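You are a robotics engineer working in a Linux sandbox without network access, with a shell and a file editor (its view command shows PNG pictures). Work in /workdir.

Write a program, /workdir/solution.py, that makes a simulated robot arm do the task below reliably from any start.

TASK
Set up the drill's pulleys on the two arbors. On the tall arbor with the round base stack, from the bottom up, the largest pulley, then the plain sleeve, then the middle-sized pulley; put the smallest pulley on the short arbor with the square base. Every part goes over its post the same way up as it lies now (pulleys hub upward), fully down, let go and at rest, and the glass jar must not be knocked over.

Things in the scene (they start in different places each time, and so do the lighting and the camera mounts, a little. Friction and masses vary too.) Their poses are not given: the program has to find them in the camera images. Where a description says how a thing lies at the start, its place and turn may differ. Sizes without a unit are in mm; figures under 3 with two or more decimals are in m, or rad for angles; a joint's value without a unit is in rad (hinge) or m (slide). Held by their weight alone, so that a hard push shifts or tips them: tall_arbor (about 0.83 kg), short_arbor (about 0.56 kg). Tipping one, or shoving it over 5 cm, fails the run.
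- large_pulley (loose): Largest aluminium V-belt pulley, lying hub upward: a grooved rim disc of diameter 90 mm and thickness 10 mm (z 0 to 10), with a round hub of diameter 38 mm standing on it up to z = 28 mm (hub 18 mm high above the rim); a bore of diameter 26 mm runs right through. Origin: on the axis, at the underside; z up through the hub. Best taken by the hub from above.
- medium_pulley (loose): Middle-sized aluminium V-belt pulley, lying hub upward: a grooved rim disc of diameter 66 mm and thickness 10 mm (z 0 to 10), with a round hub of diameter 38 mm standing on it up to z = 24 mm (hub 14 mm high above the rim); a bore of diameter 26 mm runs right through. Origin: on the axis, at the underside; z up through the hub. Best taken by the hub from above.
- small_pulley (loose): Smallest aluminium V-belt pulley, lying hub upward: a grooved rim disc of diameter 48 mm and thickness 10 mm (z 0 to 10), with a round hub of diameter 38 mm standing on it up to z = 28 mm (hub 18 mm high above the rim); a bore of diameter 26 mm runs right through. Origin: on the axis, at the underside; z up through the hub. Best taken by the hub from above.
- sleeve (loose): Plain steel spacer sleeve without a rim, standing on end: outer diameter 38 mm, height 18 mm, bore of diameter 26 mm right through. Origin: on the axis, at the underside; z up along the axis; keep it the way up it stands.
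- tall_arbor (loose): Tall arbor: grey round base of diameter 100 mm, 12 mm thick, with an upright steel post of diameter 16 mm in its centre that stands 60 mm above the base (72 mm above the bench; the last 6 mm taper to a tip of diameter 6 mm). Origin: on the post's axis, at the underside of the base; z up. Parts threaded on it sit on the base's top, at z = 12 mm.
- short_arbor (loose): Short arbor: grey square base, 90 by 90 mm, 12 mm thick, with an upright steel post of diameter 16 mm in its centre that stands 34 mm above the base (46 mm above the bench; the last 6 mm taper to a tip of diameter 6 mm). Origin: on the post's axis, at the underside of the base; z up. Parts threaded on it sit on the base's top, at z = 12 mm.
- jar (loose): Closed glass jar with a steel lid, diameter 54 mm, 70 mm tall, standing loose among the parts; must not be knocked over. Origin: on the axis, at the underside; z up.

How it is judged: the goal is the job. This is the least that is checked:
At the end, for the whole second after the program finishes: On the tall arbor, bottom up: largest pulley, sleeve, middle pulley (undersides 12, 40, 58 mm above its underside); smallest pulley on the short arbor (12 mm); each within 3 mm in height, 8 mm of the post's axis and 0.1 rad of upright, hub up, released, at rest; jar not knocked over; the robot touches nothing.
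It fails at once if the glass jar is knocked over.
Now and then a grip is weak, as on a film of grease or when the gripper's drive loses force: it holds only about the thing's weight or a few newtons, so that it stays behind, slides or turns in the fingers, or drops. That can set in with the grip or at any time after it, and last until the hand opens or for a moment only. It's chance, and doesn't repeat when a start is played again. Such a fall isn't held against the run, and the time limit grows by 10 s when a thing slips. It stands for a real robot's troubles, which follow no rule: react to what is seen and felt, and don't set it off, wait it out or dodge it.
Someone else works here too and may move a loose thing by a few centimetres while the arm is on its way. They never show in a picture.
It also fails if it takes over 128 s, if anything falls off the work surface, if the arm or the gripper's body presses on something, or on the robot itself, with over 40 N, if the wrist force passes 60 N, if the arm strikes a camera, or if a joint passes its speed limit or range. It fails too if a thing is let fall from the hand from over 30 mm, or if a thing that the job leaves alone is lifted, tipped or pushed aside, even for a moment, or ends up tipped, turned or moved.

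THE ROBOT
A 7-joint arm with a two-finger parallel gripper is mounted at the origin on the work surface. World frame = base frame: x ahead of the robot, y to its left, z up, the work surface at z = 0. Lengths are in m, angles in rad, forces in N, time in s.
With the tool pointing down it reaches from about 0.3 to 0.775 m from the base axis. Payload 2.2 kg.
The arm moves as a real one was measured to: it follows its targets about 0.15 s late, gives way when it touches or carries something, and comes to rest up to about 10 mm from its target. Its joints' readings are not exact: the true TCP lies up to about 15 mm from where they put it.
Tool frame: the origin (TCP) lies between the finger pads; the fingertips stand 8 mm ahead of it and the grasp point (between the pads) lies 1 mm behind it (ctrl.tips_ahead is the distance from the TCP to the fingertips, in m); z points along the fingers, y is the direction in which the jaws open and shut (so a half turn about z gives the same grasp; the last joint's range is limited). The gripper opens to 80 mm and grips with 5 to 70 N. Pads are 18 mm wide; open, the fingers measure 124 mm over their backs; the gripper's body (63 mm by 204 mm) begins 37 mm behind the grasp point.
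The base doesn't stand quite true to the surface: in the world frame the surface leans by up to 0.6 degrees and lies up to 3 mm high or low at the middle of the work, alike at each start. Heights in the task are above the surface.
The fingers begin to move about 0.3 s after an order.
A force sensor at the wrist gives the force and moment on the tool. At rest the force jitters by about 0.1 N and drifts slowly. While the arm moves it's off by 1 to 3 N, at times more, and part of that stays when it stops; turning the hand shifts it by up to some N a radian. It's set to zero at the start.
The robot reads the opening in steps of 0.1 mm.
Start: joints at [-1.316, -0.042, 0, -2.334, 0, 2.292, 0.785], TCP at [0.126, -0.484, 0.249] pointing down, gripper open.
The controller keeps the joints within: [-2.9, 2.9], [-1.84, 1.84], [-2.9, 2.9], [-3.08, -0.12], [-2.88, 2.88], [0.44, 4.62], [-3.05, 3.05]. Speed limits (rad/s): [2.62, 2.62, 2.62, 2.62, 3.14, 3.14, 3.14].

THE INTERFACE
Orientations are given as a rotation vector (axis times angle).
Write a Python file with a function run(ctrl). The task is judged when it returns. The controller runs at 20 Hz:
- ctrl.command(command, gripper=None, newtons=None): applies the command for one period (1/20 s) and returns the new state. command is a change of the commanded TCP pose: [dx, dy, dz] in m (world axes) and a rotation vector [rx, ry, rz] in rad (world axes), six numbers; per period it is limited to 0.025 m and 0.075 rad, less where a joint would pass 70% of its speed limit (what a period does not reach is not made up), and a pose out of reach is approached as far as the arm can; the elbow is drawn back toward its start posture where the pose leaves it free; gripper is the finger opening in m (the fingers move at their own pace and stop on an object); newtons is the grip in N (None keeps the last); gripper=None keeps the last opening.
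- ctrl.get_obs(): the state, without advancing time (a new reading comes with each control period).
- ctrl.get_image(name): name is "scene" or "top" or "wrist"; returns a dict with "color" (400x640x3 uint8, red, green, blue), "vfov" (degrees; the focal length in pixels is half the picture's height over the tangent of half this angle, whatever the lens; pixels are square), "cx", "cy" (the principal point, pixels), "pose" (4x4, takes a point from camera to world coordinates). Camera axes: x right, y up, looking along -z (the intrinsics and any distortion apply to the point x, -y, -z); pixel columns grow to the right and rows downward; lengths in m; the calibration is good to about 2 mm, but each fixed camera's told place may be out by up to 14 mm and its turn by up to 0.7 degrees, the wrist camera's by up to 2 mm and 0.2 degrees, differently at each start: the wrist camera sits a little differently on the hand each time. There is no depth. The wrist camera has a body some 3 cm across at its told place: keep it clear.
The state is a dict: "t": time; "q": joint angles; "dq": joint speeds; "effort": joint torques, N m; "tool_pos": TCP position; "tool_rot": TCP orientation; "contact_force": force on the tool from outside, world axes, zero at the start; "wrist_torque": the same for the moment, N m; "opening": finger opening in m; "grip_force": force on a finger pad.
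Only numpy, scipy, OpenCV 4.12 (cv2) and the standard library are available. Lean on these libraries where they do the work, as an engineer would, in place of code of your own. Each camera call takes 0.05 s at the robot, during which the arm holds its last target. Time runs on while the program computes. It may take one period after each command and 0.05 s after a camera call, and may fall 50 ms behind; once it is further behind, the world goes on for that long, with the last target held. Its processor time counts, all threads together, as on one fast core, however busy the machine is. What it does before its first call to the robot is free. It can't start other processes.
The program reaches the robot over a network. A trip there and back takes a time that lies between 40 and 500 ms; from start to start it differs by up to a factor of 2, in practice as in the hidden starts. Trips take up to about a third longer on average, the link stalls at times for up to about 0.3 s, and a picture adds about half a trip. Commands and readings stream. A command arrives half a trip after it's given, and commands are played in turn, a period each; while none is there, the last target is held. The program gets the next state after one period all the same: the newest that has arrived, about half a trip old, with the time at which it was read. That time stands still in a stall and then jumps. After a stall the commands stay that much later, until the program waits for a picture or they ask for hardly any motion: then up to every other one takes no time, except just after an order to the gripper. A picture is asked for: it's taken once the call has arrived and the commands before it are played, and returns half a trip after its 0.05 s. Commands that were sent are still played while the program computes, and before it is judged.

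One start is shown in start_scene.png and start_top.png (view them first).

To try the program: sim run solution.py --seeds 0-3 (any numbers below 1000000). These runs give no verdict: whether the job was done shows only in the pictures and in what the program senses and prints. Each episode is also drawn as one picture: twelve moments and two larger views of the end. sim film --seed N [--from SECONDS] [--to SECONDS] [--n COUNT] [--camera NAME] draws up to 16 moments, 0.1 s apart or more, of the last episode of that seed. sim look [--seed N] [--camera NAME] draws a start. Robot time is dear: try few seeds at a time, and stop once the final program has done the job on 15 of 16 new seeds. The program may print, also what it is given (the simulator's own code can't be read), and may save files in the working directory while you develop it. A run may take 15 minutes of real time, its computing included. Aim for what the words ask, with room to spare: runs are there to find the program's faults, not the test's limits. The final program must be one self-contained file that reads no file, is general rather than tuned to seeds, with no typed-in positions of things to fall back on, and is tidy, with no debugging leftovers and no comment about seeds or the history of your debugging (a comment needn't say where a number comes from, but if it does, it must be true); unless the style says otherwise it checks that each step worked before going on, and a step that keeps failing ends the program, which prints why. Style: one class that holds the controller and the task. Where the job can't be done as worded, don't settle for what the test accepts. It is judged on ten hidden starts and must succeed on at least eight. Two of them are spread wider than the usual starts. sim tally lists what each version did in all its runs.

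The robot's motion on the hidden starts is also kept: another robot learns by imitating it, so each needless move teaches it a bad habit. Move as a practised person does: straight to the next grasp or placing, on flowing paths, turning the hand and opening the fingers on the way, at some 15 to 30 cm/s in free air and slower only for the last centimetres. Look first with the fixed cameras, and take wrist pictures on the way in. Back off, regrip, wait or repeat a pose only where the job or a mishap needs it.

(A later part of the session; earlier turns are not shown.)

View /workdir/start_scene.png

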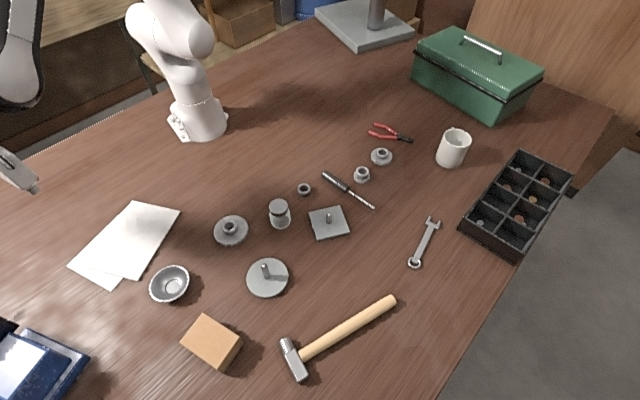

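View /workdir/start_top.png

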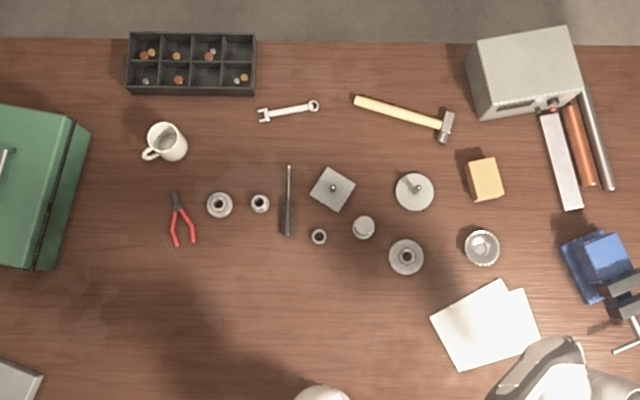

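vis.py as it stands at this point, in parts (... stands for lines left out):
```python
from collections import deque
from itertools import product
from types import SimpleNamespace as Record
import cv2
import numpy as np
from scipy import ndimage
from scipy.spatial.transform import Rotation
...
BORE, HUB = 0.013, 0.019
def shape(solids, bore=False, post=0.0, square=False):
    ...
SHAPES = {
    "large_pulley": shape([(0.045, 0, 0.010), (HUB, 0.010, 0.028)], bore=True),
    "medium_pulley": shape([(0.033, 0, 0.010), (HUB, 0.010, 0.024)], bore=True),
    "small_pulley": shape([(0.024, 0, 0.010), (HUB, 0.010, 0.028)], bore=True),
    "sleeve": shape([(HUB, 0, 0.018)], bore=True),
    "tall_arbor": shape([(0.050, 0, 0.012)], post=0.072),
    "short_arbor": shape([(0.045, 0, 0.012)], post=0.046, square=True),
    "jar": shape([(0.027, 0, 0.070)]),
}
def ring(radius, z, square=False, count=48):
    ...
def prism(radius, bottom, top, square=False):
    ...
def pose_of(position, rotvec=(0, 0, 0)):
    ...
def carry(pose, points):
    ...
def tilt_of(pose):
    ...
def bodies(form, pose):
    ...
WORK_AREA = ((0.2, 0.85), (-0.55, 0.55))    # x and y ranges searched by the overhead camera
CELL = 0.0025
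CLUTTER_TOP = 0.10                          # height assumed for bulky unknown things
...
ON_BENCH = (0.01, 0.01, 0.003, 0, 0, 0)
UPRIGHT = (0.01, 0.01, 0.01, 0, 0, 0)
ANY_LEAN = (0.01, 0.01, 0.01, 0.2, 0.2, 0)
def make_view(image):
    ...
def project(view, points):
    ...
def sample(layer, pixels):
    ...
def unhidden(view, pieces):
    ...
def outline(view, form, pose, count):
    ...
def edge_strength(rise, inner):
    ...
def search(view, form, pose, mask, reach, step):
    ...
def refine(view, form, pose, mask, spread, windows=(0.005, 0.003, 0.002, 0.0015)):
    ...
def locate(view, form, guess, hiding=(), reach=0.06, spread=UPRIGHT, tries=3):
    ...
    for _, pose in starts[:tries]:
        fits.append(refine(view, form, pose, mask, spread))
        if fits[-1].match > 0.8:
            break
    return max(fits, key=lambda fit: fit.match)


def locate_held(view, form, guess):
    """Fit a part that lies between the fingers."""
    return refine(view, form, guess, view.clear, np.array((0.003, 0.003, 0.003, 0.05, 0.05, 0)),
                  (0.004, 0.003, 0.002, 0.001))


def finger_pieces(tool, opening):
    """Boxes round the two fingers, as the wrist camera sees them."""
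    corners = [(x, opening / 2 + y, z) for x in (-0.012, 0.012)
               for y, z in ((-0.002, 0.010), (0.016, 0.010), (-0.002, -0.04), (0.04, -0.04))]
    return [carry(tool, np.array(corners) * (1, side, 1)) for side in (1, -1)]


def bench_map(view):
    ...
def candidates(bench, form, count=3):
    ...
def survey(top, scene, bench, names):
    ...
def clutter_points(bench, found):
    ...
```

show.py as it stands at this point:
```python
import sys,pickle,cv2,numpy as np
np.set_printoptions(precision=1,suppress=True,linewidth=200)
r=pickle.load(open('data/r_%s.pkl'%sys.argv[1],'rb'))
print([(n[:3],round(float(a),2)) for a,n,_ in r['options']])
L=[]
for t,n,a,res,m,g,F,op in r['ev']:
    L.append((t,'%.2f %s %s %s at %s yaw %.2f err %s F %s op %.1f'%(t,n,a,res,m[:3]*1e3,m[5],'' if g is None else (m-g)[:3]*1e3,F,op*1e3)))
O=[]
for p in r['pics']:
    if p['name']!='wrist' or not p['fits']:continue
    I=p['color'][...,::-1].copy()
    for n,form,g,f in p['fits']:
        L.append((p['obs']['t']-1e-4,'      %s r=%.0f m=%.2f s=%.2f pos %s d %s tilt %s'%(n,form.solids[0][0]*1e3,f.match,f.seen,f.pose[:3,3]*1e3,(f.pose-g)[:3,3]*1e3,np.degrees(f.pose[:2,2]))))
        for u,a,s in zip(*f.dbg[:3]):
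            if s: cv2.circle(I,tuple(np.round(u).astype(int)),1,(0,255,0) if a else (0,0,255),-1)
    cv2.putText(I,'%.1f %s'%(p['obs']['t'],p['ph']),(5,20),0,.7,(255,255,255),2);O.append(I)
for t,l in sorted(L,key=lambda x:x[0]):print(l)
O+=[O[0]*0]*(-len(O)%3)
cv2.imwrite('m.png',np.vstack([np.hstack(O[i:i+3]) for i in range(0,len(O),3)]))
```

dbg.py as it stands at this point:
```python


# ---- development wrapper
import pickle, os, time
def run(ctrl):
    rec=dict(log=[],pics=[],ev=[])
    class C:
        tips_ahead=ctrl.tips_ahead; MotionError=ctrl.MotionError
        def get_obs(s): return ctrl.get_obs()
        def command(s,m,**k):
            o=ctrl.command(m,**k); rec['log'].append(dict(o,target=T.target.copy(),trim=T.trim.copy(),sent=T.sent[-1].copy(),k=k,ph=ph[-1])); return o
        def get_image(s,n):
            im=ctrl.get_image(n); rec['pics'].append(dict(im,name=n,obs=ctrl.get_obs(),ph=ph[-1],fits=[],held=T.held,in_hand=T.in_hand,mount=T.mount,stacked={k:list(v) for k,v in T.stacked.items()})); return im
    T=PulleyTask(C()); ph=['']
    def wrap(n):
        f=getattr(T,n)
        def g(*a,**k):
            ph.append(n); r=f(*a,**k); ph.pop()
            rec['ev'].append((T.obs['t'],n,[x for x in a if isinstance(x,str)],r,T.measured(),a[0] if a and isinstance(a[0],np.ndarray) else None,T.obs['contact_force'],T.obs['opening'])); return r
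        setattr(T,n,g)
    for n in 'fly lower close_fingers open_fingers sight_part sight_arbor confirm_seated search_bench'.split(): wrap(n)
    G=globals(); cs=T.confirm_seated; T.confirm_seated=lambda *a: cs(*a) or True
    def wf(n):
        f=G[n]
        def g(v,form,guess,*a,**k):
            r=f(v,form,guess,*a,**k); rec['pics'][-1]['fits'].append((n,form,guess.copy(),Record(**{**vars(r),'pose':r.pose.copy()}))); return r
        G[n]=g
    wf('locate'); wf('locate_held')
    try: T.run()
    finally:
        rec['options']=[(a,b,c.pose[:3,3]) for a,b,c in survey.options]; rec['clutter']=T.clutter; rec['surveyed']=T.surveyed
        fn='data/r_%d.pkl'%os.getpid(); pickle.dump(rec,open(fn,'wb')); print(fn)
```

```bash
cd /workdir; python3 - <<'E'
s=open('vis.py').read()
a=s.index('def locate_held'); b=s.index('def finger_pieces')
s=s[:a]+'''def rims(view, form, pose):
    """The visible points of a part's circular edges, in its own frame, with their tangents."""
    eye = carry(np.linalg.inv(pose), view.eye)
    circles = [(BORE, form.top, False), (HUB, form.top, False), (*form.solids[0][:2], True)]
    if len(form.solids) > 1:
        circles += [(form.solids[0][0], form.solids[0][2], False)]
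    points = []
    for radius, z, near_side_only in circles:
        circle = ring(radius, z)
        points.append(circle[circle[:, :2] @ eye[:2] > radius ** 2] if near_side_only else circle)
    points = np.vstack(points)
    behind_hub = ~unhidden(view, bodies(form, pose)[-1:]).astype(bool)
    pixels = project(view, carry(pose, points))[None]
    hidden = (sample(behind_hub.astype(np.uint8), pixels)[0] > 0) & (points[:, 2] < form.top)
    hidden &= len(form.solids) > 1
    points = points[~hidden & (sample(view.clear, pixels)[0] > 0)]
    return points, np.cross((0, 0, 1), points)


def locate_held(view, form, guess, spread, axes=np.eye(3)):
    """Fit a part by all its circular edges, which also works against other grey metal.
    spread: the likely error of the guess along and about the given axes."""
    points, tangents = rims(view, form, guess)
    arms = points @ guess[:3, :3].T
    along = project(view, carry(guess, points + 0.01 * tangents)) - project(view, carry(guess, points))
    along /= np.linalg.norm(along, axis=1, keepdims=True)
    normals = along[:, ::-1] * (1, -1)
    pivot = guess[:3, 2] * form.top
    layers = cv2.merge([view.layers[..., 0], cv2.log(view.layers[..., 1].copy())])
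    scale = view.focal / np.linalg.norm(guess[:3, 3] - view.eye)
    random = np.random.default_rng(0)
    mean, cover = np.zeros(6), np.eye(6)
    for blur in (1.0, 1.0, 0.6, 0.6, 0.35, 0.35, 0.35):
        gap = max(1.2, 0.001 * blur * scale)
        trials = random.multivariate_normal(mean, cover, 400)
        trials[0] = mean
        shifts, turns = (trials * spread)[:, :3] @ axes.T, (trials * spread)[:, 3:] @ axes.T
        turned = (arms - pivot) @ Rotation.from_rotvec(turns).as_matrix().transpose(0, 2, 1)
        pixels = project(view, guess[:3, 3] + pivot + shifts[:, None] + turned)
        inside, outside = (sample(layers, pixels + side * gap * normals) for side in (-1, 1))
        seen = sample(view.clear, pixels + gap * normals) & sample(view.clear, pixels - gap * normals)
        rise = np.abs(outside - inside) @ (1.0, 1.0)
        match = (seen * rise / (rise + 0.12)).mean(axis=1)
        order = np.argsort(0.004 * np.sum(trials ** 2, axis=1) - match)
        mean, cover = trials[order[:25]].mean(axis=0), 1.3 * np.cov(trials[order[:25]].T)
    best = order[0]
    pose = pose_of(guess[:3, 3] + pivot + shifts[best], turns[best]) @ pose_of(-pivot) @ pose_of((0,0,0),Rotation.from_matrix(guess[:3,:3]).as_rotvec())
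    return Record(pose=pose, match=match[best], seen=1, dbg=(pixels[best], rise[best] > 0.08, seen[best]))


'''+s[b:]
open('vis.py','w').write(s)
E
cat > t4.py <<'E'
from vis import *
import pickle,time,sys
np.set_printoptions(precision=1,suppress=True,linewidth=200)
O=[]
for k in sys.argv[1:]:
  r=pickle.load(open('data/r_%s.pkl'%k,'rb'))
  for p in r['pics']:
    for n,form,g,_ in p['fits']:
      if n!='locate_held':continue
      v=make_view(p); tool=p['pose']@np.linalg.inv(p['mount']); v.clear=unhidden(v,finger_pieces(tool,p['obs']['opening']))
      held=p['ph']=='sight_arbor'
      sp=np.array((.0015,.001,.003,0,.08,0) if held else (.002,.002,.003,0,0,0))
      t=time.time();f=locate_held(v,form,g,sp,tool[:3,:3]);t=time.time()-t
      d=lambda f:(tool[:3,:3].T@(f.pose-g)[:3,3]*1e3)
      s='%s %s r=%2.0f m=%.2f d %s tilt %.1f %.0fms'%(k,p['ph'][:7],form.solids[0][0]*1e3,f.match,d(f),np.degrees(tilt_of(np.linalg.inv(g)@f.pose)),t*1e3)
      for sh in ([(0,0,.006),(.003,0,.003)] if held else [(0,0,-.008),(.012,0.005,0),(0,.03,0)]):
        f2=locate_held(v,form,pose_of(sh)@g,sp,tool[:3,:3]); s+=' | %.2f %s'%(f2.match,d(f2))
      print(s)
      I=p['color'][...,::-1].copy()
      for u,a,s in zip(*f.dbg[:3]):
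            if s: cv2.circle(I,tuple(np.round(u).astype(int)),1,(0,255,0) if a else (0,0,255),-1)
      O.append(I[120:,20:480])
O=O[:28];O+=[O[0]*0]*(-len(O)%4)
cv2.imwrite('m.png',np.vstack([np.hstack(O[i:i+4]) for i in range(0,len(O),4)]))
E
python3 t4.py 7601 9264 9265
cat > lg.py <<'E'
import sys,pickle,numpy as np
np.set_printoptions(precision=1,suppress=True,linewidth=200)
r=pickle.load(open('data/r_%s.pkl'%sys.argv[1],'rb'))
for o in r['log']:
    if float(sys.argv[2])<o['t']<float(sys.argv[3]): print('%.2f %-6s'%(o['t'],o['ph'][:6]),o['target'][:3]*1e3,o['tool_pos']*1e3,'trim',o['trim'][:3]*1e3,'F',o['contact_force'],'%.1f %.1f'%(o['opening']*1e3,o['grip_force']))
E
python3 lg.py 9265 2.9 7.3; python3 lg.py 9265 33.3 36;python3 lg.py 9265 19.8 23.3
```

View /workdir/m.png

```text
7601 sight_a r=24 m=0.48 d [-2.6  1.4  3.5] tilt 2.7 17ms | 0.50 [-0.8  2.5 -3.6] | 0.43 [-1.5  1.9 -1.3]
7601 confirm r=24 m=0.46 d [-3.1  0.2  2.4] tilt 0.0 18ms | 0.31 [-0.6  0.  10.1] | 0.25 [ 6.6 -6.3  1.9] | 0.29 [ -9.9 -24.8   2.2]
9264 sight_a r=45 m=0.64 d [-1.4  1.5  1.1] tilt 1.6 14ms | 0.65 [-1.4  1.5  0. ] | 0.62 [-1.5  1.5  0.6]
9264 sight_a r=45 m=0.65 d [-0.3 -0.2  0.7] tilt 0.4 14ms | 0.66 [-0.3 -0.1  0.5] | 0.65 [-0.1 -0.2  0.4]
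9264 confirm r=45 m=0.58 d [ 0.6 -0.4  0.5] tilt 0.0 16ms | 0.38 [ 3.3 -1.2  9.3] | 0.29 [ 9.2 -7.2  2.6] | 0.28 [ -7.7 -29.6   0.2]
9264 sight_a r=24 m=0.55 d [-2.4  1.3  1.4] tilt 1.3 13ms | 0.58 [-1.5  1.9 -1.8] | 0.51 [-2.4  1.1  1.5]
9264 confirm r=24 m=0.49 d [-1.3  1.2 -0.4] tilt 0.0 18ms | 0.37 [-3.5 -0.4  5.5] | 0.25 [ 4.6 -9.8  2.7] | 0.32 [-16.1 -22.4   0. ]
9264 sight_a r=19 m=0.75 d [1.4 1.2 2.5] tilt 0.1 11ms | 0.74 [1.1 1.3 2. ] | 0.74 [1.3 1.3 2.7]
9264 confirm r=19 m=0.61 d [ 0.8  0.4 -0.8] tilt 0.0 21ms | 0.53 [ 0.7  0.3 -0.7] | 0.32 [ 8.2  4.  -0.8] | 0.26 [ 24.2 -16.8   5.8]
9264 sight_a r=33 m=0.67 d [-0.1  1.3  2.7] tilt 0.1 14ms | 0.67 [ 1.   1.7 -0.1] | 0.67 [-0.1  1.4  2.7]
9264 confirm r=33 m=0.64 d [0.5 0.6 0.6] tilt 0.0 20ms | 0.51 [0.4 0.6 0.7] | 0.28 [7.3 4.1 2.2] | 0.23 [ 24.1 -19.3   3. ]
9265 sight_a r=24 m=0.50 d [-2.5  2.1  0.4] tilt 0.1 15ms | 0.55 [-2.7  2.2 -0.3] | 0.29 [ 2.3 -2.5  0.3]
9265 confirm r=24 m=0.53 d [-2.5  1.   1.2] tilt 0.0 19ms | 0.45 [-2.5  1.   1.2] | 0.23 [10.4 -5.9 -0.9] | 0.31 [-10.2 -25.4   3.4]
9265 sight_a r=45 m=0.60 d [-1.8  1.9  2. ] tilt 1.8 16ms | 0.59 [-2.1  1.8  0.7] | 0.58 [-1.7  1.8  1.6]
9265 confirm r=45 m=0.58 d [-0.5 -0.2  1.2] tilt 0.0 19ms | 0.47 [-0.6 -0.2  1.3] | 0.29 [ 7.5 -5.4  2. ] | 0.29 [-10.3 -25.7   4.5]
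9265 sight_a r=19 m=0.64 d [-2.7  1.   2.7] tilt 0.1 11ms | 0.66 [-1.2  1.8 -1.9] | 0.58 [-0.8  1.8 -2.2]
9265 confirm r=19 m=0.59 d [-2.4  0.9  2.5] tilt 0.0 15ms | 0.47 [-2.5  0.9  2.6] | 0.31 [ 9.9 -7.6  0. ] | 0.46 [ -9.1 -30.1   2.7]
9265 sight_a r=33 m=0.57 d [0.2 1.8 1.7] tilt 1.3 13ms | 0.58 [1.1 2.1 0.6] | 0.58 [1.2 2.1 0.7]
9265 confirm r=33 m=0.56 d [ 1.7 -2.5  1.9] tilt 0.0 15ms | 0.46 [ 1.4 -2.8  2.5] | 0.27 [ 9.9 -5.4 -0.1] | 0.29 [  1.2 -25.9   1.9]
2.92 fly    [ 596.3 -296.3  109.3] [ 566.2 -296.4  116.8] trim [0. 0. 0.] F [ 0.2  1.3 -1. ] 58.0 0.0
2.97 fly    [ 600.9 -294.5  108.7] [ 576.4 -292.6  114.8] trim [0. 0. 0.] F [1.7 1.8 1.7] 58.0 0.0
3.02 fly    [ 603.8 -293.4  108.3] [ 585.2 -289.5  113. ] trim [0. 0. 0.] F [ 1.8  0.2 -0.5] 58.0 0.0
3.07 fly    [ 605.  -292.9  108.2] [ 592.3 -287.5  111.6] trim [0. 0. 0.] F [ 1.3  1.  -1.2] 58.0 0.0
3.25 lower  [ 605.3 -292.8  108.1] [ 603.5 -287.9  108.3] trim [0. 0. 0.] F [ 0.3  0.5 -1. ] 58.0 0.0
3.30 lower  [ 606.8 -293.5  106.1] [ 603.7 -289.1  108.1] trim [ 0.4 -1.1 -0. ] F [-0.   0.1 -0.5] 58.0 0.0
3.35 lower  [ 607.8 -294.1  102.1] [ 603.5 -290.2  108.1] trim [ 0.6 -1.6 -0. ] F [-0.1  0.2 -0.1] 58.0 0.0
3.40 lower  [ 608.5 -294.5   96.1] [ 603.3 -291.2  108.2] trim [ 0.9 -1.9 -0.1] F [-0.5  0.3  0.3] 58.0 0.0
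3.45 lower  [ 609.  -294.7   88.1] [ 603.4 -292.   107.6] trim [ 1.3 -2.  -0.2] F [-0.3  0.3  0.8] 58.0 0.0
3.50 lower  [ 609.4 -294.9   80.2] [ 603.4 -292.8  105.4] trim [ 1.8 -2.  -0.3] F [-0.3 -0.3  1.5] 58.0 0.0
3.55 lower  [ 609.7 -295.    73.6] [ 603.1 -293.2  101.1] trim [ 2.4 -2.2 -0.5] F [-0.6  0.5  1.8] 58.0 0.0
3.60 lower  [ 609.8 -295.1   68.2] [ 602.5 -293.1   94.5] trim [ 3.2 -2.3 -0.7] F [-0.5 -0.2  1.5] 58.0 0.0
3.65 lower  [ 610.  -295.2   63.7] [ 601.8 -292.7   86.5] trim [ 4.1 -2.6 -1. ] F [-0.5 -0.5  0.3] 58.0 0.0
3.70 lower  [ 610.  -295.2   60.1] [ 601.5 -292.3   78.1] trim [ 5.1 -3.  -1.2] F [-0.4 -0.2  0.8] 58.0 0.0
3.75 lower  [ 610.1 -295.3   56.6] [ 601.9 -292.2   70.4] trim [ 6.2 -3.4 -1.5] F [-0.6 -0.1 -1.1] 58.0 0.0
3.80 lower  [ 610.1 -295.3   53.1] [ 603.  -292.4   64. ] trim [ 7.  -3.8 -1.7] F [-1.2 -0.5 -1.2] 58.0 0.0
3.84 lower  [ 610.2 -295.3   49.6] [ 604.2 -292.8   59.8] trim [ 7.7 -4.1 -1.7] F [ 0.1 -0.1 -0.7] 58.0 0.0
3.90 lower  [ 610.2 -295.3   46.2] [ 606.  -293.5   55.2] trim [ 8.3 -4.4 -1.8] F [-0.7 -0.2 -0.1] 58.0 0.0
3.95 lower  [ 610.2 -295.3   44.5] [ 607.5 -294.2   52.2] trim [ 8.5 -4.5 -1.8] F [ 0.7 -0.2  0.3] 58.0 0.0
4.00 lower  [ 610.2 -295.3   43.6] [ 608.7 -294.9   49.5] trim [ 8.7 -4.5 -1.8] F [-0.3 -1.   0.7] 58.0 0.0
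4.05 lower  [ 610.2 -295.3   40.8] [ 609.6 -295.5   47. ] trim [ 8.7 -4.5 -1.9] F [-0.5 -0.  -0. ] 58.0 0.0
4.10 lower  [ 610.2 -295.3   37.9] [ 610.4 -296.    44.9] trim [ 8.7 -4.4 -2. ] F [-0.7 -0.4  0.2] 58.0 0.0
4.15 lower  [ 610.2 -295.3   35.4] [ 610.9 -296.3   43.1] trim [ 8.5 -4.2 -2.1] F [ 0.3  0.1 -0.1] 58.0 0.0
4.20 lower  [ 610.2 -295.3   33.3] [ 611.1 -296.6   41.1] trim [ 8.4 -4.1 -2.2] F [-0.1 -0.4  0.5] 58.0 0.0
4.24 lower  [ 610.2 -295.3   31.5] [ 611.2 -296.6   39.3] trim [ 8.3 -3.9 -2.4] F [-0.3 -0.   0.2] 58.0 0.0
4.30 lower  [ 610.2 -295.3   30. ] [ 611.1 -296.6   36.5] trim [ 8.1 -3.7 -2.6] F [-0.7  0.   0.3] 58.0 0.0
4.35 lower  [ 610.2 -295.3   28.7] [ 611.  -296.5   34. ] trim [ 8.  -3.6 -2.8] F [-0.8  0.4 -0.1] 58.0 0.0
4.40 lower  [ 610.2 -295.3   27.4] [ 610.9 -296.4   31.7] trim [ 8.  -3.4 -2.9] F [ 0.4  0.2 -0.2] 58.0 0.0
4.45 lower  [ 610.2 -295.3   26.6] [ 610.8 -296.4   29.6] trim [ 7.9 -3.3 -3. ] F [ 1.   0.2 -0.6] 58.0 0.0
4.50 lower  [ 610.2 -295.3   26.1] [ 610.8 -296.3   27.9] trim [ 7.9 -3.2 -2.9] F [ 0.6  0.4 -0.4] 58.0 0.0
4.55 lower  [ 610.2 -295.3   25.9] [ 610.9 -296.3   26.6] trim [ 7.8 -3.1 -2.8] F [-0.2 -0.  -1. ] 58.0 0.0
4.60 close_ [ 610.2 -295.3   25.8] [ 611.  -296.2   25.6] trim [ 7.7 -3.  -2.7] F [-0.4 -0.  -0.4] 58.0 0.0
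4.65 close_ [ 610.2 -295.3   25.8] [ 611.2 -296.2   25. ] trim [ 7.7 -3.  -2.7] F [ 0.2 -0.2 -0.6] 58.0 0.0
4.70 close_ [ 610.2 -295.3   25.8] [ 611.3 -296.2   24.9] trim [ 7.7 -3.  -2.7] F [ 0.1  0.2 -0.7] 58.0 0.0
4.75 close_ [ 610.2 -295.3   25.8] [ 611.6 -296.2   24.9] trim [ 7.7 -3.  -2.7] F [-0.2 -0.  -0.1] 58.0 0.0
4.80 close_ [ 610.2 -295.3   25.8] [ 611.7 -296.2   25. ] trim [ 7.7 -3.  -2.7] F [-0.3 -0.2 -0.2] 58.0 0.0
4.85 close_ [ 610.2 -295.3   25.8] [ 611.8 -296.2   25. ] trim [ 7.7 -3.  -2.7] F [-0.3 -0.1 -0. ] 58.0 0.0
4.90 close_ [ 610.2 -295.3   25.8] [ 611.8 -296.2   25. ] trim [ 7.7 -3.  -2.7] F [-0.3 -0.2  0. ] 58.0 0.0
4.95 close_ [ 610.2 -295.3   25.8] [ 611.9 -296.2   25. ] trim [ 7.7 -3.  -2.7] F [-0.2 -0.1 -0.1] 56.3 0.0
5.00 close_ [ 610.2 -295.3   25.8] [ 611.9 -296.2   24.9] trim [ 7.7 -3.  -2.7] F [-0.3 -0.  -0.1] 52.5 0.0
5.05 close_ [ 610.2 -295.3   25.8] [ 611.9 -296.2   24.9] trim [ 7.7 -3.  -2.7] F [-0.1  0.  -0.3] 48.0 0.0
5.10 close_ [ 610.2 -295.3   25.8] [ 611.9 -296.2   24.9] trim [ 7.7 -3.  -2.7] F [-0.3 -0.1 -0.1] 43.1 0.0
5.15 close_ [ 610.2 -295.3   25.8] [ 611.9 -296.2   24.9] trim [ 7.7 -3.  -2.7] F [-1.   0.2  0.8] 38.2 13.4
5.20 close_ [ 610.2 -295.3   25.8] [ 611.9 -296.2   24.9] trim [ 7.7 -3.  -2.7] F [-0.5  0.   0.3] 37.7 40.0
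5.25 close_ [ 610.2 -295.3   25.8] [ 611.9 -296.2   24.9] trim [ 7.7 -3.  -2.7] F [-0.9  0.1  0.8] 37.7 40.0
5.26 fly    [ 610.2 -295.3   25.8] [ 612.  -296.2   24.9] trim [ 7.7 -3.  -2.7] F [-0.8  0.1  0.7] 37.7 40.0
5.26 fly    [ 610.2 -295.3   26.1] [ 612.  -296.2   24.9] trim [ 7.7 -3.  -2.7] F [-0.8  0.1  0.7] 37.7 40.0
5.26 fly    [ 610.2 -295.3   27.5] [ 612.  -296.2   24.9] trim [ 7.7 -3.  -2.7] F [-0.8  0.1  0.7] 37.7 40.0
5.45 fly    [ 610.2 -295.3   30.4] [ 612.1 -296.3   24.9] trim [ 7.7 -3.  -2.7] F [-0.6 -0.1  0.8] 37.9 9.5
5.50 fly    [ 610.2 -295.3   34.8] [ 612.1 -296.3   24.9] trim [ 7.7 -3.  -2.7] F [-0.7  0.   0.6] 37.9 9.4
5.55 fly    [ 610.1 -295.    40.9] [ 612.1 -296.3   24.9] trim [ 7.7 -3.  -2.7] F [-0.4  0.   0.7] 37.9 9.4
5.60 fly    [ 609.6 -293.4   48.5] [ 612.1 -296.3   24.9] trim [ 7.7 -3.  -2.7] F [-0.8  0.   0.6] 37.9 9.4
5.65 fly    [ 608.5 -290.3   57.2] [ 612.2 -296.4   25. ] trim [ 7.7 -3.  -2.7] F [-0.5 -0.1 -0.1] 37.9 9.4
5.70 fly    [ 606.8 -285.3   66.7] [ 612.4 -296.4   25.2] trim [ 7.7 -3.  -2.7] F [-0.4  0.3 -1.2] 37.9 9.4
5.75 fly    [ 604.4 -278.4   76.4] [ 613.  -296.7   25.7] trim [ 7.7 -3.  -2.7] F [-0.7 -0.1 -1.5] 37.9 9.4
5.80 fly    [ 601.4 -269.7   86. ] [ 614.4 -297.2   27.1] trim [ 7.7 -3.  -2.7] F [-0.   0.4 -2.7] 37.9 9.4
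5.85 fly    [ 597.9 -259.3   95. ] [ 616.2 -297.7   30. ] trim [ 7.7 -3.  -2.7] F [ 0.   0.2 -2.6] 37.9 9.4
5.90 fly    [ 593.8 -247.6  102.9] [ 618.4 -298.    34.7] trim [ 7.7 -3.  -2.7] F [-0.4 -0.3 -2.6] 37.8 9.4
5.95 fly    [ 589.5 -235.   109.4] [ 621.2 -297.7   41.7] trim [ 7.7 -3.  -2.7] F [-0.9 -1.6 -2.6] 35.4 0.0
6.00 fly    [ 585.  -221.9  114.3] [ 623.6 -295.8   50.4] trim [ 7.7 -3.  -2.7] F [ 0.4 -1.4 -2. ] 25.4 0.0
6.05 fly    [ 580.5 -208.7  117.6] [ 624.7 -291.5   60.2] trim [ 7.7 -3.  -2.7] F [ 0.1 -1.7 -1.2] 15.5 0.0
6.10 fly    [ 576.8 -198.1  120.3] [ 624.8 -284.3   70.7] trim [ 7.7 -3.  -2.7] F [ 1.6 -1.8  0.2] 6.2 0.0
6.15 fly    [ 574.1 -190.2  122.2] [ 623.7 -274.3   81. ] trim [ 7.7 -3.  -2.7] F [ 2.6 -2.2 -0. ] 2.2 0.0
6.19 fly    [ 572.3 -184.9  123.6] [ 621.9 -264.2   89. ] trim [ 7.7 -3.  -2.7] F [ 0.5 -1.9  0.4] 0.9 0.0
6.25 fly    [ 571.4 -182.3  124.2] [ 618.1 -248.1   98.7] trim [ 7.7 -3.  -2.7] F [ 1.7 -1.3  0.4] 0.4 0.0
6.30 fly    [ 571.6 -182.7  124.2] [ 613.3 -233.1  105.2] trim [ 7.7 -3.  -2.7] F [1.9 1.  1.9] 0.4 0.0
6.35 fly    [ 572.2 -184.2  124. ] [ 607.4 -218.1  109.8] trim [ 7.7 -3.  -2.7] F [0.5 0.7 0.7] 0.4 0.0
6.40 fly    [ 573.6 -187.4  123.6] [ 601.  -204.5  113.1] trim [ 7.7 -3.  -2.7] F [-2.1  1.2  0.2] 0.4 0.0
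6.45 fly    [ 575.8 -192.4  123. ] [ 594.9 -193.5  115.5] trim [ 7.7 -3.  -2.7] F [-2.5  3.   2. ] 0.4 0.0
6.50 fly    [ 578.8 -199.2  122.2] [ 589.5 -185.8  117.3] trim [ 7.7 -3.  -2.7] F [-0.1  3.2  1.4] 0.4 0.0
6.55 fly    [ 582.5 -207.8  121.2] [ 585.4 -181.8  118.8] trim [ 7.7 -3.  -2.7] F [0.5 1.7 0.1] 0.4 0.0
6.60 fly    [ 586.9 -217.7  120. ] [ 582.7 -180.9  119.7] trim [ 7.7 -3.  -2.7] F [-0.8  1.5  0.2] 0.4 0.0
6.65 fly    [ 591.6 -228.6  118.7] [ 581.3 -182.3  120.1] trim [ 7.7 -3.  -2.7] F [-0.4  1.   0.1] 0.4 0.0
6.70 fly    [ 596.6 -240.   117.4] [ 580.7 -185.5  120.2] trim [ 7.7 -3.  -2.7] F [-0.5  0.3  0.1] 0.4 0.0
6.75 fly    [ 601.6 -251.5  116. ] [ 579.9 -190.2  120.5] trim [ 7.7 -3.  -2.7] F [-0.7  1.2  0.3] 1.1 0.0
6.80 fly    [ 606.4 -262.4  114.7] [ 579.7 -196.6  121.3] trim [ 7.7 -3.  -2.7] F [-1.   0.9  0.6] 4.5 0.0
6.85 fly    [ 610.7 -272.3  113.6] [ 580.8 -204.9  122.5] trim [ 7.7 -3.  -2.7] F [-1.4  1.4  0.4] 9.0 0.0
6.90 fly    [ 614.4 -280.8  112.6] [ 583.3 -214.8  123.5] trim [ 7.7 -3.  -2.7] F [-1.1 -0.1  0.1] 13.7 0.0
6.95 fly    [ 617.4 -287.6  111.8] [ 587.  -225.7  123.9] trim [ 7.7 -3.  -2.7] F [-1.7  0.6  0.1] 18.6 0.0
7.00 fly    [ 619.6 -292.6  111.2] [ 591.6 -237.4  123.5] trim [ 7.7 -3.  -2.7] F [-2.3  2.3 -0.6] 23.6 0.0
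7.05 fly    [ 621.  -295.8  110.8] [ 596.3 -249.4  122.1] trim [ 7.7 -3.  -2.7] F [-0.8 -0.3  0.1] 28.6 0.0
7.10 fly    [ 621.6 -297.3  110.6] [ 600.9 -260.9  120. ] trim [ 7.7 -3.  -2.7] F [-1.8 -1.2 -0.3] 33.6 0.0
33.33 fly    [ 354.2 -319.2  111.4] [ 360.  -303.6  118.2] trim [7.1 1.  1.4] F [-0.4 -0.6  0.8] 58.0 0.0
33.38 fly    [ 353.8 -320.1  111.3] [ 357.3 -310.   117.5] trim [7.1 1.  1.4] F [-0.8 -0.8  0.6] 58.0 0.0
33.57 lower  [ 353.7 -320.3  111.3] [ 355.3 -318.4  114.9] trim [7.1 1.  1.4] F [-0.2 -0.3 -0.7] 58.0 0.0
33.62 lower  [ 352.8 -320.7  109.3] [ 356.2 -317.7  114.6] trim [6.7 0.6 0.7] F [-0.   0.5 -0.3] 58.0 0.0
33.67 lower  [ 352.1 -321.1  105.3] [ 357.1 -316.7  114.4] trim [6.3 0.1 0.3] F [0.6 0.3 0.4] 58.0 0.0
33.72 lower  [ 351.6 -321.3   99.3] [ 357.6 -316.1  114.2] trim [ 5.7 -0.5  0. ] F [0.2 0.2 0.1] 58.0 0.0
33.77 lower  [ 351.3 -321.4   91.3] [ 357.3 -315.7  113.2] trim [ 5.1 -1.1 -0.2] F [-0.4  0.6  0.8] 58.0 0.0
33.82 lower  [ 351.1 -321.6   83.3] [ 356.4 -315.8  110.8] trim [ 4.5 -1.8 -0.3] F [0.7 1.1 0.3] 58.0 0.0
33.86 lower  [ 350.9 -321.6   75.4] [ 355.2 -316.3  107.5] trim [ 4.  -2.4 -0.5] F [0.1 0.5 0.9] 58.0 0.0
33.86 lower  [ 350.8 -321.7   68.8] [ 355.2 -316.3  107.5] trim [ 3.7 -3.  -0.8] F [0.1 0.5 0.9] 58.0 0.0
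33.86 lower  [ 350.7 -321.7   63.4] [ 355.2 -316.3  107.5] trim [ 3.7 -3.  -0.8] F [0.1 0.5 0.9] 58.0 0.0
34.02 lower  [ 350.7 -321.8   60.7] [ 349.3 -318.2   83.8] trim [ 3.7 -3.  -0.8] F [-0.1  0.5 -0.7] 58.0 0.0
34.07 lower  [ 350.6 -321.8   59.3] [ 347.9 -318.6   75.7] trim [ 4.1 -3.5 -1.2] F [-0.5  1.3 -1.6] 58.0 0.0
34.12 lower  [ 350.6 -321.8   56. ] [ 347.6 -319.1   69.5] trim [ 4.7 -4.  -1.7] F [ 0.6  0.8 -1.3] 58.0 0.0
34.17 lower  [ 350.6 -321.8   52.5] [ 348.1 -319.7   65. ] trim [ 5.2 -4.3 -2.1] F [-0.1  0.7 -0. ] 58.0 0.0
34.22 lower  [ 350.6 -321.8   49. ] [ 348.8 -320.2   61.8] trim [ 5.5 -4.5 -2.4] F [ 0.4  0.4 -0. ] 58.0 0.0
34.27 lower  [ 350.6 -321.8   45.5] [ 349.7 -320.6   59.6] trim [ 5.5 -4.6 -2.7] F [0.1 0.9 0.2] 58.0 0.0
34.32 lower  [ 350.5 -321.8   42. ] [ 350.4 -320.9   57.9] trim [ 5.5 -4.7 -2.9] F [0.7 0.7 0.8] 58.0 0.0
34.37 lower  [ 350.5 -321.8   38.6] [ 350.9 -321.2   56. ] trim [ 5.4 -4.7 -3.3] F [0.3 0.3 0.6] 58.0 0.0
34.42 lower  [ 350.5 -321.8   35.7] [ 351.2 -321.4   53.6] trim [ 5.3 -4.8 -3.8] F [ 0.4  0.3 -0.7] 58.0 0.0
34.47 lower  [ 350.5 -321.8   33.2] [ 351.3 -321.5   50.6] trim [ 5.2 -4.8 -4.4] F [ 0.6  0.8 -0.6] 58.0 0.0
34.51 lower  [ 350.5 -321.8   31.2] [ 351.2 -321.5   47.7] trim [ 5.1 -4.9 -5.1] F [ 0.1  0.7 -0.6] 58.0 0.0
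34.57 lower  [ 350.5 -321.8   29.4] [ 351.  -321.5   43.2] trim [ 5.  -4.9 -5.8] F [ 0.1  0.4 -0.4] 58.0 0.0
34.62 lower  [ 350.5 -321.8   27.9] [ 350.8 -321.6   39.3] trim [ 5.  -4.9 -6.4] F [0.5 0.  0.1] 58.0 0.0
34.67 lower  [ 350.5 -321.8   26.6] [ 350.7 -321.7   35.5] trim [ 5.  -5.  -6.9] F [ 0.5  0.6 -0.1] 58.0 0.0
34.72 lower  [ 350.5 -321.8   25.3] [ 350.7 -321.9   32. ] trim [ 5.  -5.  -7.3] F [ 0.8 -0.   0.1] 58.0 0.0
34.77 lower  [ 350.5 -321.8   24.5] [ 350.7 -322.1   29. ] trim [ 4.9 -4.9 -7.5] F [ 0.2  0.6 -0.2] 58.0 0.0
34.82 lower  [ 350.5 -321.8   24.1] [ 350.8 -322.3   26.4] trim [ 4.9 -4.9 -7.5] F [0.2 0.6 0.6] 58.0 0.0
34.87 lower  [ 350.5 -321.8   23.9] [ 351.  -322.5   24.2] trim [ 4.9 -4.8 -7.4] F [0.7 0.5 0.4] 58.0 0.0
34.92 close_ [ 350.5 -321.8   23.8] [ 351.2 -322.6   22.4] trim [ 4.8 -4.7 -7.1] F [ 0.6  0.8 -0.3] 58.0 0.0
34.97 close_ [ 350.5 -321.8   23.8] [ 351.4 -322.8   20.9] trim [ 4.8 -4.7 -7.1] F [0.1 0.7 0.4] 58.0 0.0
35.02 close_ [ 350.5 -321.8   23.8] [ 351.6 -322.9   19.8] trim [ 4.8 -4.7 -7.1] F [ 0.1  0.5 -0.2] 58.0 0.0
35.07 close_ [ 350.5 -321.8   23.8] [ 351.8 -322.9   19.2] trim [ 4.8 -4.7 -7.1] F [-0.1  0.6  1.1] 58.0 0.6
35.12 close_ [ 350.5 -321.8   23.8] [ 351.9 -323.    19.1] trim [ 4.8 -4.7 -7.1] F [-0.2  0.8  0.8] 58.0 0.5
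35.17 close_ [ 350.5 -321.8   23.8] [ 352.  -323.1   19.1] trim [ 4.8 -4.7 -7.1] F [-0.3  0.7  0.5] 58.0 0.4
35.22 close_ [ 350.5 -321.8   23.8] [ 352.1 -323.1   19.1] trim [ 4.8 -4.7 -7.1] F [-0.1  0.8  0.6] 58.0 0.4
35.27 close_ [ 350.5 -321.8   23.8] [ 352.2 -323.1   19.2] trim [ 4.8 -4.7 -7.1] F [-0.3  0.8  1. ] 58.0 0.4
35.32 close_ [ 350.5 -321.8   23.8] [ 352.3 -323.1   19.2] trim [ 4.8 -4.7 -7.1] F [-0.2  0.   1.1] 57.6 0.6
35.37 close_ [ 350.5 -321.8   23.8] [ 352.4 -323.5   19.3] trim [ 4.8 -4.7 -7.1] F [ 0.3 -0.1  0.5] 54.6 0.2
35.42 close_ [ 350.5 -321.8   23.8] [ 352.6 -323.7   19.4] trim [ 4.8 -4.7 -7.1] F [-0.5  1.2  0.1] 50.3 0.3
35.47 close_ [ 350.5 -321.8   23.8] [ 352.7 -323.5   19.4] trim [ 4.8 -4.7 -7.1] F [-0.2  0.8  1.9] 45.5 1.6
35.52 close_ [ 350.5 -321.8   23.8] [ 353.1 -323.2   19.4] trim [ 4.8 -4.7 -7.1] F [-0.5  1.4  4. ] 40.7 4.0
35.57 close_ [ 350.5 -321.8   23.8] [ 353.4 -323.1   19.5] trim [ 4.8 -4.7 -7.1] F [0.  0.  0.7] 38.0 39.9
35.62 close_ [ 350.5 -321.8   23.8] [ 353.4 -323.1   19.5] trim [ 4.8 -4.7 -7.1] F [0.1 0.7 1.5] 37.9 40.0
35.67 fly    [ 350.5 -321.8   23.8] [ 353.4 -323.1   19.5] trim [ 4.8 -4.7 -7.1] F [0.1 1.1 2.4] 37.9 40.1
35.72 fly    [ 350.5 -321.8   24.1] [ 353.4 -323.1   19.5] trim [ 4.8 -4.7 -7.1] F [-0.5  1.2  3. ] 37.9 40.2
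35.77 fly    [ 350.5 -321.8   25.5] [ 353.4 -323.2   19.5] trim [ 4.8 -4.7 -7.1] F [-0.4  1.3  3.5] 37.9 40.3
35.82 fly    [ 350.5 -321.8   28.5] [ 353.4 -323.2   19.5] trim [ 4.8 -4.7 -7.1] F [-0.5  1.2  3.7] 37.9 40.3
35.87 fly    [ 350.5 -321.8   33.1] [ 353.5 -323.2   19.5] trim [ 4.8 -4.7 -7.1] F [-0.6  1.5  3.5] 37.9 40.3
35.92 fly    [ 350.5 -321.8   39.6] [ 353.5 -323.3   19.5] trim [ 4.8 -4.7 -7.1] F [-0.2  1.1  3. ] 37.9 40.2
35.97 fly    [ 350.5 -321.8   47.6] [ 353.6 -323.4   19.6] trim [ 4.8 -4.7 -7.1] F [-0.   0.4  0. ] 37.9 40.0
19.85 fly    [524.1 102.3 132.8] [538.7 111.  122.3] trim [ 7.5  5.3 -2.8] F [-1.1 -0.2 -3.5] 37.8 40.0
20.04 lower  [524.  102.2 132.8] [531.9 104.6 120.9] trim [ 7.5  5.3 -2.8] F [-0.3 -0.  -3.3] 37.8 40.0
20.09 lower  [525.5 101.3 132.8] [532.  104.7 121.7] trim [ 5.8  4.8 -0.2] F [-0.2  0.1 -3.2] 37.8 40.0
20.14 lower  [528.5 100.7 132.8] [532.2 104.8 122.4] trim [4.5 4.4 1.6] F [ 0.   0.3 -3.3] 37.8 40.0
20.19 lower  [532.1 100.3 131.5] [532.5 104.8 122.8] trim [3.6 4.  2.8] F [-0.1  0.  -3.2] 37.8 40.0
20.24 lower  [534.6  99.9 128.3] [532.7 104.9 123.3] trim [3.  3.6 3.9] F [-0.2  0.1 -3.2] 37.8 40.0
20.29 lower  [536.3  99.7 124.5] [533.2 104.8 123.9] trim [2.7 3.1 4.8] F [ 0.   0.7 -3.2] 37.8 40.0
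20.34 lower  [537.6  99.6 121. ] [533.9 104.4 124.5] trim [2.7 2.6 5.4] F [ 0.3  0.6 -3.3] 37.8 40.0
20.39 lower  [538.4  99.5 117.5] [534.4 103.6 124.7] trim [2.8 2.  5.6] F [ 0.   0.4 -2.8] 37.8 40.0
20.44 lower  [539.   99.4 114. ] [534.8 102.6 124.7] trim [3.  1.6 5.5] F [-0.4 -0.1 -3.1] 37.8 40.0
20.49 lower  [539.4  99.4 111.6] [535.2 101.5 124.4] trim [3.4 1.4 5.2] F [-0.3 -0.  -2. ] 37.8 40.0
20.54 lower  [539.7  99.3 110. ] [535.5 100.5 123.3] trim [3.8 1.3 4.7] F [ 0.2  0.2 -2.2] 37.8 40.0
20.59 lower  [539.9  99.3 108.9] [535.8  99.6 121.2] trim [4.2 1.3 4. ] F [ 0.4  0.4 -2.8] 37.8 40.0
20.64 lower  [540.1  99.3 108.1] [535.9  98.9 118.5] trim [4.6 1.3 3.2] F [ 0.6  0.1 -2.5] 37.8 40.0
20.69 lower  [540.2  99.3 107.6] [535.9  98.4 115.5] trim [5.1 1.5 2.4] F [ 1.1 -0.3 -3.1] 37.8 40.0
20.74 lower  [540.2  99.3 107.2] [536.   98.2 112.7] trim [5.6 1.7 1.9] F [ 0.3 -0.3 -3.5] 37.8 40.0
20.79 lower  [540.3  99.3 107. ] [536.2  98.1 110.4] trim [6.1 1.8 1.6] F [-0.3  0.2 -3.7] 37.8 40.0
20.84 lower  [540.3  99.2 106.8] [536.6  98.2 108.7] trim [6.6 2.  1.5] F [ 0.   0.5 -3.6] 37.8 40.0
20.89 lower  [540.3  99.2 106.7] [537.2  98.3 107.5] trim [7.  2.1 1.5] F [-0.1 -0.1 -3.6] 37.8 40.0
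20.94 lower  [540.4  99.2 106.6] [537.9  98.4 106.9] trim [7.3 2.2 1.6] F [-0.7  0.1 -3.8] 37.8 40.0
20.99 lower  [540.4  99.2 104.5] [538.7  98.5 106.7] trim [7.5 2.3 1.6] F [-0.1  0.5 -3.7] 37.8 40.0
21.04 lower  [540.4  99.2 101. ] [539.4  98.7 106.7] trim [7.6 2.4 1.6] F [-0.5  0.8 -3. ] 37.8 40.0
21.09 lower  [540.4  99.2  97.5] [539.9  98.8 106.6] trim [7.6 2.4 1.6] F [ 0.3  0.8 -2.3] 37.8 40.0
21.14 lower  [540.4  99.2  94. ] [540.1  98.8 105.7] trim [7.6 2.4 1.6] F [ 0.5  0.1 -2.3] 37.8 40.0
21.19 lower  [540.4  99.2  90.5] [540.   98.8 103.9] trim [7.6 2.5 1.6] F [-0.6  0.4 -3.3] 37.8 40.0
21.24 lower  [540.4  99.2  87. ] [539.7  98.7 101. ] trim [7.6 2.5 1.6] F [-0.   0.2 -3.5] 37.8 40.0
21.29 lower  [540.4  99.2  83.5] [539.4  98.6  97.4] trim [7.8 2.6 1.6] F [-0.2  0.7 -3.6] 37.8 40.0
21.34 lower  [540.4  99.2  80. ] [539.   98.5  93.2] trim [8.  2.7 1.6] F [ 0.2 -0.6 -3.3] 37.8 40.0
21.39 lower  [540.4  99.2  76.5] [538.8  98.4  89. ] trim [8.2 2.8 1.6] F [ 0.4 -0.3 -3.5] 37.8 40.0
21.44 lower  [540.4  99.2  73. ] [538.8  98.4  84.8] trim [8.4 2.9 1.6] F [-0.5 -0.9 -3.2] 37.8 40.0
21.49 lower  [540.4  99.2  69.5] [539.   98.4  80.9] trim [8.6 3.  1.6] F [ 0.1  0.5 -3.2] 37.8 40.0
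21.54 lower  [540.4  99.2  66. ] [539.3  98.4  77.2] trim [8.7 3.2 1.6] F [ 0.   0.4 -2.6] 37.8 40.0
21.59 lower  [540.4  99.2  62.5] [539.7  98.5  73.8] trim [8.8 3.3 1.6] F [-0.6  0.4 -3. ] 37.8 40.0
21.64 lower  [540.4  99.2  59. ] [540.   98.5  70.4] trim [8.9 3.3 1.6] F [-0.5 -0.1 -3.8] 37.8 40.0
21.69 lower  [540.4  99.2  56. ] [540.3  98.6  67.2] trim [8.9 3.4 1.6] F [-0.4  0.  -3.2] 37.8 40.0
21.74 lower  [540.4  99.2  53.5] [540.5  98.8  63.9] trim [8.8 3.5 1.6] F [-1.2 -0.3 -3. ] 37.8 40.0
21.77 lower  [540.4  99.2  51.3] [540.6  98.9  62.2] trim [8.8 3.5 1.6] F [-0.2 -0.1 -3.3] 37.8 40.0
21.77 lower  [540.4  99.2  49.5] [540.6  98.9  62.2] trim [8.8 3.6 1.6] F [-0.2 -0.1 -3.3] 37.8 40.0
21.77 lower  [540.4  99.2  47.9] [540.6  98.9  62.2] trim [8.8 3.6 1.6] F [-0.2 -0.1 -3.3] 37.8 40.0
21.77 lower  [540.4  99.2  47.1] [540.6  98.9  62.2] trim [8.8 3.6 1.6] F [-0.2 -0.1 -3.3] 37.8 40.0
21.99 lower  [540.4  99.2  46.7] [541.1  99.5  50.2] trim [8.8 3.6 1.6] F [ 0.2  0.1 -3.9] 37.8 40.0
22.03 lower  [540.4  99.2  46.5] [541.4  99.5  49.2] trim [8.6 3.5 1.6] F [ 0.1  0.4 -3.3] 37.8 40.0
22.08 lower  [540.4  99.2  45.3] [541.8  99.6  48.7] trim [8.4 3.4 1.6] F [ 0.1  0.4 -3.4] 37.8 40.0
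22.14 lower  [540.4  99.2  44. ] [542.2  99.6  48.7] trim [8.2 3.4 1.6] F [ 0.2  0.3 -3.1] 37.8 40.0
22.19 lower  [540.4  99.2  42.8] [542.3  99.7  48.7] trim [7.9 3.3 1.6] F [ 0.2  0.2 -3. ] 37.8 40.0
22.24 lower  [540.4  99.2  41.5] [542.3  99.7  48.6] trim [7.7 3.3 1.6] F [-0.2  0.1 -3. ] 37.8 40.0
22.29 lower  [540.4  99.2  40.3] [542.3  99.7  48.4] trim [7.4 3.2 1.6] F [ 0.1  0.4 -3. ] 37.8 40.0
22.34 lower  [540.4  99.2  39. ] [542.2  99.7  47.9] trim [7.2 3.2 1.6] F [ 0.1  0.4 -3.1] 37.8 40.0
22.39 lower  [540.4  99.2  37.8] [542.   99.6  47.2] trim [7.  3.1 1.6] F [ 0.3  0.4 -3.1] 37.8 40.0
22.44 lower  [540.4  99.2  36.6] [541.8  99.6  46.1] trim [6.8 3.1 1.6] F [-0.2  0.2 -3.3] 37.8 40.0
22.49 lower  [540.4  99.2  36. ] [541.5  99.5  44.8] trim [6.7 3.  1.6] F [-0.  -0.1 -2.3] 37.8 40.0
22.54 lower  [540.4  99.2  35.7] [541.2  99.4  43.3] trim [6.6 3.  1.6] F [ 0.7 -0.5 -2.9] 37.8 40.0
22.59 lower  [540.4  99.2  35.5] [541.3  99.4  42.6] trim [6.5 3.  1.6] F [0.1 0.3 0.8] 37.8 40.0
22.64 open_f [540.4  99.2  40.6] [541.4  99.5  42.6] trim [6.4 3.  1.6] F [-0.9  0.1  1.4] 37.8 40.0
22.69 open_f [540.4  99.2  40.6] [541.4  99.4  42.5] trim [6.4 3.  1.6] F [-1.1  0.   2. ] 37.8 40.0
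22.74 open_f [540.4  99.2  40.6] [541.4  99.4  42.5] trim [6.4 3.  1.6] F [-1.3  0.1  2.4] 37.8 40.0
22.79 open_f [540.4  99.2  40.6] [541.4  99.4  42.5] trim [6.4 3.  1.6] F [-1.2  0.   2.6] 37.8 40.0
22.84 open_f [540.4  99.2  40.6] [541.4  99.4  42.5] trim [6.4 3.  1.6] F [-1.4 -0.2  2.8] 37.8 40.0
22.89 open_f [540.4  99.2  40.6] [541.4  99.4  42.5] trim [6.4 3.  1.6] F [-1.4  0.1  2.9] 37.8 40.0
22.94 open_f [540.4  99.2  40.6] [541.5  99.4  42.6] trim [6.4 3.  1.6] F [-0.4  0.3  0.2] 37.8 40.0
22.98 open_f [540.4  99.2  40.6] [541.5  99.4  42.6] trim [6.4 3.  1.6] F [-0.5  0.4  0.6] 37.8 40.0
23.04 open_f [540.4  99.2  40.6] [541.5  99.4  42.6] trim [6.4 3.  1.6] F [-0.5  0.4  0.5] 37.8 40.0
23.09 open_f [540.4  99.2  40.6] [541.5  99.4  42.6] trim [6.4 3.  1.6] F [-0.6  0.3  0.4] 37.8 40.0
23.14 open_f [540.4  99.2  40.6] [541.6  99.5  42.6] trim [6.4 3.  1.6] F [ 0.1 -0.1 -0.9] 40.1 0.0
23.19 open_f [540.4  99.2  40.6] [541.8  99.5  42.7] trim [6.4 3.  1.6] F [-0.   0.2 -0.1] 44.0 0.0
23.24 open_f [540.4  99.2  40.6] [542.   99.5  42.8] trim [6.4 3.  1.6] F [ 0.1  0.4 -0.1] 48.6 0.0
```

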